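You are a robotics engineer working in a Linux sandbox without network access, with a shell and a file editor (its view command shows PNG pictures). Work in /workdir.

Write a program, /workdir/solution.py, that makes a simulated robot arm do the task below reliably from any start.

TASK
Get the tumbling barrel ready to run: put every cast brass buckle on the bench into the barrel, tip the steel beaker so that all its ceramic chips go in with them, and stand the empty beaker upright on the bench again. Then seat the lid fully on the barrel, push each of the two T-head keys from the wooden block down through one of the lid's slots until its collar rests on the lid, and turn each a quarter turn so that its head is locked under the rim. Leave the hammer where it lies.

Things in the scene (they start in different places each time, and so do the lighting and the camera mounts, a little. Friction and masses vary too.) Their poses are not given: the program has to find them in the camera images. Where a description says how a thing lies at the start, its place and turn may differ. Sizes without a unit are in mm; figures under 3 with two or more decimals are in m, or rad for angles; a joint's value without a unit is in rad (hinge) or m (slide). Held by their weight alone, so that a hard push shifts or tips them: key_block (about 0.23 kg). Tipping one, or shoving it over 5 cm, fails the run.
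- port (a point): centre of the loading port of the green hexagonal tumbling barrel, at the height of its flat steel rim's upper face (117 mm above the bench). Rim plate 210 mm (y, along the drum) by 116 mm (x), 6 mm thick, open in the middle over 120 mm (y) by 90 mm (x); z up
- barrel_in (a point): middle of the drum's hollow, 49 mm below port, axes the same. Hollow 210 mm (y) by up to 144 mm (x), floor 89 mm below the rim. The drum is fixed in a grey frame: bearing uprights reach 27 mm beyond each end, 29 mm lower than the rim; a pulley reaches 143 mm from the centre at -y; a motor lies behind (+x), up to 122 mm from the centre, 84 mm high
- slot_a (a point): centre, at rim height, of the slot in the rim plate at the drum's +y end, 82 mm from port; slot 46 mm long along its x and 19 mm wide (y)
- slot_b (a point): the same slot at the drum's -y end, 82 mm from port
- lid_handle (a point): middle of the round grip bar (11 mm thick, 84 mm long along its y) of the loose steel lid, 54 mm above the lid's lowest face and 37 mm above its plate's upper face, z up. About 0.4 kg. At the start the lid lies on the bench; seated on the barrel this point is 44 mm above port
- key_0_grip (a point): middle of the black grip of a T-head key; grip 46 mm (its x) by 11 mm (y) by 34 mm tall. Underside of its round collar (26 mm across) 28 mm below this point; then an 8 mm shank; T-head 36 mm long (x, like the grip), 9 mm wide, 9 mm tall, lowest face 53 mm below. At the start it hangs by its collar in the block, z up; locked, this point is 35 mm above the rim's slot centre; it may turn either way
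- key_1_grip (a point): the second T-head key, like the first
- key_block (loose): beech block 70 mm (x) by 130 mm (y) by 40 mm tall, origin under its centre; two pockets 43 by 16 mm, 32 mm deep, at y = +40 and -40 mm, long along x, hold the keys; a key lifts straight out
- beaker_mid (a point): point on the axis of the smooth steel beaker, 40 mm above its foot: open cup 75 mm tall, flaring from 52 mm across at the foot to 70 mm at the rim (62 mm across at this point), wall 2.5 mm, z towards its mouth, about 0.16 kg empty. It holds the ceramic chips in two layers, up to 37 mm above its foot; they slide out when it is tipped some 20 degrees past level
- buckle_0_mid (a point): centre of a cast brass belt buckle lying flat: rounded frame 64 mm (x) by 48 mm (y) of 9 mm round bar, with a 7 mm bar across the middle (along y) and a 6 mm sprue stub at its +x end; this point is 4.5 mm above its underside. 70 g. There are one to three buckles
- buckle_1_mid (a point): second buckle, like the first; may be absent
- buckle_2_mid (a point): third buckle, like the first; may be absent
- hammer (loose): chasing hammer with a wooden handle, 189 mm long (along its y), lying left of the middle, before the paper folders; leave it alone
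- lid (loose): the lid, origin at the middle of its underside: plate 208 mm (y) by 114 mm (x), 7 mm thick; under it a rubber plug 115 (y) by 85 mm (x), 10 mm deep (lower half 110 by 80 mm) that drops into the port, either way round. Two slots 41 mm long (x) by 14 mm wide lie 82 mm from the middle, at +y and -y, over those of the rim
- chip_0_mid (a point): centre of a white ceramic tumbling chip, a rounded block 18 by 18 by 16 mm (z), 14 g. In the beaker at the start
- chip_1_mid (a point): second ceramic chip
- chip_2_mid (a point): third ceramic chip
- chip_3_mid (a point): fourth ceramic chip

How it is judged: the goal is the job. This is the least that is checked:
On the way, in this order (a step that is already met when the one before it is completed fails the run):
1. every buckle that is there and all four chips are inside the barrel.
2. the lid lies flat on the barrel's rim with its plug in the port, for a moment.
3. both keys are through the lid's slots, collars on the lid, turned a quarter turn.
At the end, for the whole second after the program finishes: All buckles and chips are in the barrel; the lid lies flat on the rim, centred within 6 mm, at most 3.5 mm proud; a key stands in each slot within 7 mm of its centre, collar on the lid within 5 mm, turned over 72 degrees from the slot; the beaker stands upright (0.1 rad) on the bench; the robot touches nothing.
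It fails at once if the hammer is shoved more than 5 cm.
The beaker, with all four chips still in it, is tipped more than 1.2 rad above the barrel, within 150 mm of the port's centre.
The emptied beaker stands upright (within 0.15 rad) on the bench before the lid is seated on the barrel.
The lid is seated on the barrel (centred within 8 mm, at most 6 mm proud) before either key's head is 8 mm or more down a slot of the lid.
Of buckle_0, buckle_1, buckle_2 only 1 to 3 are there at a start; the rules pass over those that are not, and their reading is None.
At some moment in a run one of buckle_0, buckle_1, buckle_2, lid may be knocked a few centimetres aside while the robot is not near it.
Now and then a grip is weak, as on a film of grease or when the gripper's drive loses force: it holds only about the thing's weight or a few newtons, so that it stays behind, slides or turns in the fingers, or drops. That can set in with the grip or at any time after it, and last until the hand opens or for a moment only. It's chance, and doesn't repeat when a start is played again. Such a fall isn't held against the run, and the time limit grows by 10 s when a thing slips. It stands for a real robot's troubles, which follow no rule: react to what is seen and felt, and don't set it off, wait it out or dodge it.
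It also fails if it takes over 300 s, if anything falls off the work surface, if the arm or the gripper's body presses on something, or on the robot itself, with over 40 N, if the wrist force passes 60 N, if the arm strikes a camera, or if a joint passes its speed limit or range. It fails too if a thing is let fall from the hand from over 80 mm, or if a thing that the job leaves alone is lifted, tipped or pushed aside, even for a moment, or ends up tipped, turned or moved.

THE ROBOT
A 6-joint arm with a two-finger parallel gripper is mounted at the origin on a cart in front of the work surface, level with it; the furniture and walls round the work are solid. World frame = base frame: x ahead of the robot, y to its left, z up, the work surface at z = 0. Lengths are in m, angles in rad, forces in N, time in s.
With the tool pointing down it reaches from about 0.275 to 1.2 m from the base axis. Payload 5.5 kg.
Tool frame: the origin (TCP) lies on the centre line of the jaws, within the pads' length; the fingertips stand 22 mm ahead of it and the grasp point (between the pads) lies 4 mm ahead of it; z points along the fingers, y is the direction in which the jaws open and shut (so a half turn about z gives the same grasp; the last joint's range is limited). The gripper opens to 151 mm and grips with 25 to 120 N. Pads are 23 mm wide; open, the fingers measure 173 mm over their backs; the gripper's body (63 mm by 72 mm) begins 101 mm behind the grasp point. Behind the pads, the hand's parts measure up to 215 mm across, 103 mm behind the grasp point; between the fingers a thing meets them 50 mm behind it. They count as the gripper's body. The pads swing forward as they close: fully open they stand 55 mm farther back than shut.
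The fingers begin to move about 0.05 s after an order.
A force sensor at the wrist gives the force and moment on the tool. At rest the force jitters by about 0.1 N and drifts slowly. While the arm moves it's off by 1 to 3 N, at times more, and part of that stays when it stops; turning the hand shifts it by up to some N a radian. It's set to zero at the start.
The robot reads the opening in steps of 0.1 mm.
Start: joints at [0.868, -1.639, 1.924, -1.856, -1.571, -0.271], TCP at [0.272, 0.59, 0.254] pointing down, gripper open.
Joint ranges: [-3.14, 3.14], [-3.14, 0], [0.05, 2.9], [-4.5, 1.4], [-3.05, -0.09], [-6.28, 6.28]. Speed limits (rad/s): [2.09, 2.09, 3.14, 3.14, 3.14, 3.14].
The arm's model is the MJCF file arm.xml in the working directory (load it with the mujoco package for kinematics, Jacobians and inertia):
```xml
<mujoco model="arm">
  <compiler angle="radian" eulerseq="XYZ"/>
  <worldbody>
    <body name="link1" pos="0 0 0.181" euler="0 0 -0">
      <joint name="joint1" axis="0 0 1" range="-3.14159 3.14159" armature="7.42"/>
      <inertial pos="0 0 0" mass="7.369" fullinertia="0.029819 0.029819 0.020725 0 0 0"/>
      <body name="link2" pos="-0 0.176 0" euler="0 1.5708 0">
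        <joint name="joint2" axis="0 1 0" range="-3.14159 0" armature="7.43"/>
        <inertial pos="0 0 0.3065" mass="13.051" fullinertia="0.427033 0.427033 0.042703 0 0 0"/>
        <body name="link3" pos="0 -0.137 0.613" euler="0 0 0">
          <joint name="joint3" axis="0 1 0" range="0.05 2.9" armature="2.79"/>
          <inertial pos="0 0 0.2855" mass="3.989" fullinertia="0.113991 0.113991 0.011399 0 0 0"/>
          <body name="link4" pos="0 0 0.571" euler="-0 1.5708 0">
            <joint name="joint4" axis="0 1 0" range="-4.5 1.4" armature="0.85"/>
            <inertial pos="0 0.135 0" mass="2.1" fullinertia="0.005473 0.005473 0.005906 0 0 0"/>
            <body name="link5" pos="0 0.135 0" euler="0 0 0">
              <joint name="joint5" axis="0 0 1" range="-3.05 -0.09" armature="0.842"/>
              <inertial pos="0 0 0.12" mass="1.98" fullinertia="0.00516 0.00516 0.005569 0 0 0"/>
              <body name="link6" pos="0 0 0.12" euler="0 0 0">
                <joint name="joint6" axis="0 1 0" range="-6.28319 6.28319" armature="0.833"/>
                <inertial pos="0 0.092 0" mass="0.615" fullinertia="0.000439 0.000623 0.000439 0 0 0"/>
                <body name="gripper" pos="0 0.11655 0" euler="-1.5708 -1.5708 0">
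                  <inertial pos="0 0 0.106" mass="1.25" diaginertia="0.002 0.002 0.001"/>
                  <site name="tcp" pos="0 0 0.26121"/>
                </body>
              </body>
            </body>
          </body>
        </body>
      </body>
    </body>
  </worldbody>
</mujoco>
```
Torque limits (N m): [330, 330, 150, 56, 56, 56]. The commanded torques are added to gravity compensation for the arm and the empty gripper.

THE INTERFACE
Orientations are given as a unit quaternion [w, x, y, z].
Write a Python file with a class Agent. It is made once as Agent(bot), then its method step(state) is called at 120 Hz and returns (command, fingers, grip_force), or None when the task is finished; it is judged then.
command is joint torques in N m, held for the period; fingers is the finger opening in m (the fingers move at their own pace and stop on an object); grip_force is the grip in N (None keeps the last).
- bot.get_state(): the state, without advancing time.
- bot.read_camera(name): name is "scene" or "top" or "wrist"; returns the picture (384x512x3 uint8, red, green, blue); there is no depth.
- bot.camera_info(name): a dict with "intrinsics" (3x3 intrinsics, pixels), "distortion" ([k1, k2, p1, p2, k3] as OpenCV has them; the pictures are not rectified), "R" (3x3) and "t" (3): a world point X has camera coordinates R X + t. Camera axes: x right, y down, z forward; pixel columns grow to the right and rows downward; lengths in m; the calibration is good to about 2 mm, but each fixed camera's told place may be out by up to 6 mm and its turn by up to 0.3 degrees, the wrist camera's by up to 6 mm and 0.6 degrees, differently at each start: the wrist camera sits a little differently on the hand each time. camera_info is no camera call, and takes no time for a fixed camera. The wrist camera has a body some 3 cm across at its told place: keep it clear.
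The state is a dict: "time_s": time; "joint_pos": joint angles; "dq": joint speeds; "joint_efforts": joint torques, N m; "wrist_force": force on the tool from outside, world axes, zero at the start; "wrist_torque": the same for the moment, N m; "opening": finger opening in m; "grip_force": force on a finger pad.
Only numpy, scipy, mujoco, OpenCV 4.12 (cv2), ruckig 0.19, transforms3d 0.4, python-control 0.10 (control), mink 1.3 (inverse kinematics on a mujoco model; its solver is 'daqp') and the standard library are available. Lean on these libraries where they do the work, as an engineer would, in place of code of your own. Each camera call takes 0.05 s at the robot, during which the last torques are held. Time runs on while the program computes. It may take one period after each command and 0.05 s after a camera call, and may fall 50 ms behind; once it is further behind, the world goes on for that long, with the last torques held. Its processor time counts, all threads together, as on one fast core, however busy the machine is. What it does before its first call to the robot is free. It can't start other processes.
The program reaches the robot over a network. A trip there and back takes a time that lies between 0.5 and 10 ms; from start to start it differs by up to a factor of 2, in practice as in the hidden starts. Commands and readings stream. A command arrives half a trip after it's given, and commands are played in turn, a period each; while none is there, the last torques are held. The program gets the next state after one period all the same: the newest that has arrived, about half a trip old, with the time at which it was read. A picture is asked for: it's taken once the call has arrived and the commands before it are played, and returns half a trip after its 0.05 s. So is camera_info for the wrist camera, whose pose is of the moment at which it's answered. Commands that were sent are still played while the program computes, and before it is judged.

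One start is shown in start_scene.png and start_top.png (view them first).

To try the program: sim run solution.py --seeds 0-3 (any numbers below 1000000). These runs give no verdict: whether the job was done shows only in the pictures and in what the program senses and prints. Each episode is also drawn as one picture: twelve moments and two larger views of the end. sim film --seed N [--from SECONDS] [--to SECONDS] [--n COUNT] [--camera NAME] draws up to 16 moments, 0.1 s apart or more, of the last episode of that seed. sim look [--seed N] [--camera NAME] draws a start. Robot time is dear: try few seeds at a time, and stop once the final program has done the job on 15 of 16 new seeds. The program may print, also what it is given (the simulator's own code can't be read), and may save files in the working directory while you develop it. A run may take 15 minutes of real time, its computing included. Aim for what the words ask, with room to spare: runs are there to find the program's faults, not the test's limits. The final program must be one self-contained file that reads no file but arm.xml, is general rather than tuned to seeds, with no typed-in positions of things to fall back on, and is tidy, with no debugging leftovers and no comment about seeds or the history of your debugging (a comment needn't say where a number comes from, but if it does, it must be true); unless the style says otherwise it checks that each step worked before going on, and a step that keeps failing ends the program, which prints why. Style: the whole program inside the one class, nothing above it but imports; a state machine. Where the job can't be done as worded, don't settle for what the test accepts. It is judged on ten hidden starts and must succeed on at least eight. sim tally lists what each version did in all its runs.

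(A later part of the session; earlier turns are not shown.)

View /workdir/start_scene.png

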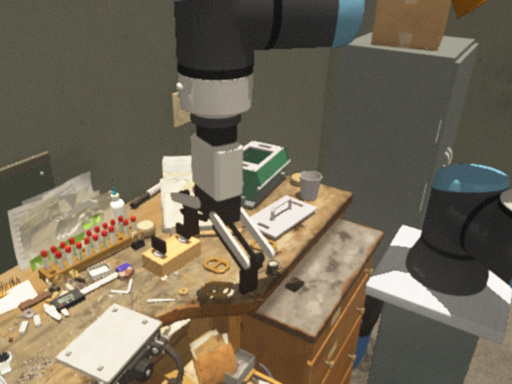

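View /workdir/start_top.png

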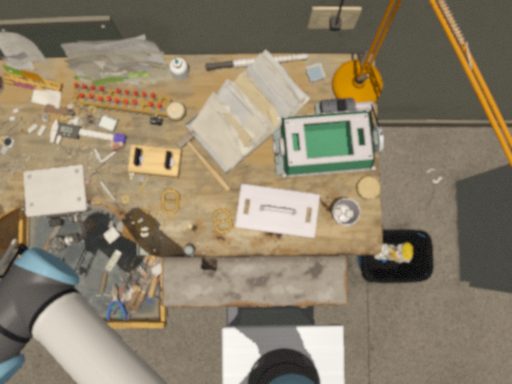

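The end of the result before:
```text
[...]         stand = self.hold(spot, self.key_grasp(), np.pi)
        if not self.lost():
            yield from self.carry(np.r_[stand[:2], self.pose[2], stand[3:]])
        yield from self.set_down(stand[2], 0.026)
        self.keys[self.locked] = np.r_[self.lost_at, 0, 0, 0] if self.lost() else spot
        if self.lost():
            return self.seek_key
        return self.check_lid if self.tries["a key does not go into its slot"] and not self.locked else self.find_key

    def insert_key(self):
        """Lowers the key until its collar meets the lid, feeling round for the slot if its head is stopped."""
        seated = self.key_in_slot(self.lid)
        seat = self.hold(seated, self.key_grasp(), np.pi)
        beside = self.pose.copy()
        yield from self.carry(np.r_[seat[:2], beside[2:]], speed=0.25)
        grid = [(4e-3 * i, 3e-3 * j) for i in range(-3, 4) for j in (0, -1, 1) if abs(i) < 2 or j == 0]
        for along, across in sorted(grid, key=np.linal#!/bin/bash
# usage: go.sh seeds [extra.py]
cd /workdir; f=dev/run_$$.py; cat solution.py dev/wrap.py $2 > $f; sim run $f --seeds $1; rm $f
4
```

```bash
cd /workdir && tail -n 62 solution.py; time sim run solution.py --seeds 100-103
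```

```text
        if self.pose[1] > self.barrel[1] + 0.2:
            route = [self.lane(min(self.pose[1], self.barrel[1] + y), self.pose[2], seat) for y in (0.38, 0.15)]
            if not (yield from self.carry(*route, speed=0.35, until=self.weak)) or (yield from self.key_slid()):
                return self.retry(self.park_key, "a key slipped on its way")
        beside = self.lane(self.barrel[1] + 0.03, seat[2] + 0.038, seat)
        if not (yield from self.carry(beside, until=self.weak)):
            return self.retry(self.park_key, "a key slipped on its way")
        return self.insert_key

    def park_key(self):
        """Stands the key on the bench, to be gripped afresh; or notes where it was lost."""
        spot = self.key_stand(0.0)
        spot[1] = np.clip(self.pose[1], self.barrel[1] + 0.03, self.barrel[1] + 0.38)
        stand = self.hold(spot, self.key_grasp(), np.pi)
        if not self.lost():
            yield from self.carry(np.r_[stand[:2], self.pose[2], stand[3:]])
        yield from self.set_down(stand[2], 0.026)
        self.keys[self.locked] = np.r_[self.lost_at, 0, 0, 0] if self.lost() else spot
        if self.lost():
            return self.seek_key
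        return self.check_lid if self.tries["a key does not go into its slot"] and not self.locked else self.find_key

    def insert_key(self):
        """Lowers the key until its collar meets the lid, feeling round for the slot if its head is stopped."""
        seated = self.key_in_slot(self.lid)
        seat = self.hold(seated, self.key_grasp(), np.pi)
        beside = self.pose.copy()
        yield from self.carry(np.r_[seat[:2], beside[2:]], speed=0.25)
        grid = [(4e-3 * i, 3e-3 * j) for i in range(-3, 4) for j in (0, -1, 1) if abs(i) < 2 or j == 0]
        for along, across in sorted(grid, key=np.linalg.norm):
            if self.lost():
                return self.retry(self.park_key, "a key slipped on its way")
            place = self.hold(self.shifted(seated, along, across), self.key_grasp(), np.pi)
            yield from self.move(np.r_[place[:2], self.pose[2:]])
            yield from self.touch(seat[2] - 0.002)
            if self.pose[2] < seat[2] + 0.017 and not self.lost():
                yield from self.move_z(self.pose[2] + 0.0007)
                return self.turn_key
            yield from self.move_z(self.pose[2] + 0.007)
        yield from self.carry(np.r_[self.pose[:2], beside[2:]], beside)
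        return self.retry(self.park_key, "a key does not go into its slot", 2)

    def turn_key(self):
        """Turns the key about its shank until it lies across the slot."""
        pivot = self.along_tool(self.pose, self.PAD)
        turns = np.linspace(0, self.lid[3] + np.pi / 2 - pivot[3] - pivot[5], 15)
        path = np.array([self.along_tool(pivot + (0, 0, 0, turn, 0, 0), -self.PAD) for turn in turns])
        yield from self.follow(path, turn_speed=1.0, guard=15)
        yield from self.open_to(0.026)
        yield from self.move_z(self.TRAVEL_Z, speed=0.15)
        return self.check_key

    def check_key(self):
        goal = self.key_in_slot(self.barrel) + (0, 0, 0, np.pi / 2, 0, 0)
        views = yield from self.look_twice(goal, 0.29)
        key, share = yield from self.fit("key", goal, views, (0, 1, 2, 3), (10, 6, 4, 3))
        miss = abs(key - goal)
        self.keys[self.locked] = key if share > 0.6 else goal
        if share <= 0.6 or np.hypot(*miss[:2]) > 0.0045 or miss[2] > 0.008 or miss[3] > np.radians(10):
            return self.retry(self.seek_key, "a key is not locked in its slot")
        self.locked += 1
        return self.find_key if self.locked < 2 else None
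seed 100: ran (14.81 s)
  peaks (forces smoothed over 0.04 s; joint_speed as a share of its limit): {'wrist_N': 0.54, 'joint_speed': 0.0}
  printed:
    2.7 s: no barrel in the top view; going to survey
    5.4 s: no barrel in the top view; going to survey
    8.1 s: no barrel in the top view; going to survey
    10.8 s: no barrel in the top view; going to survey
    stopped in survey: no barrel in the top view (5 times)
seed 101: ran (132.55 s)
  peaks (forces smoothed over 0.04 s; joint_speed as a share of its limit): {'wrist_N': 8.86, 'joint_speed': 0.61}
  printed:
    done: barrel loaded, lid seated, both keys locked
seed 102: ran (119.92 s)
  peaks (forces smoothed over 0.04 s; joint_speed as a share of its limit): {'wrist_N': 8.8, 'joint_speed': 0.61}
  printed:
    done: barrel loaded, lid seated, both keys locked
seed 103: stopped at 96.57 s: the arm or the gripper's body pressed on something with over 40 N (arm wrist2 on wall_y1_c0) (96.57 s)
  peaks (forces smoothed over 0.04 s; joint_speed as a share of its limit): {'wrist_N': 9.31, 'joint_speed': 0.51}
  printed:
    86.8 s: the key was not found; going to seek_key
seed 100 drawn, picture: /workdir/pics/film_36_100.png
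seed 101 drawn, picture: /workdir/pics/film_36_101.png
seed 102 drawn, picture: /workdir/pics/film_36_102.png
seed 103 drawn, picture: /workdir/pics/film_36_103.png
4 run

real	2m47.394s
user	0m0.020s
sys	0m0.008s
```

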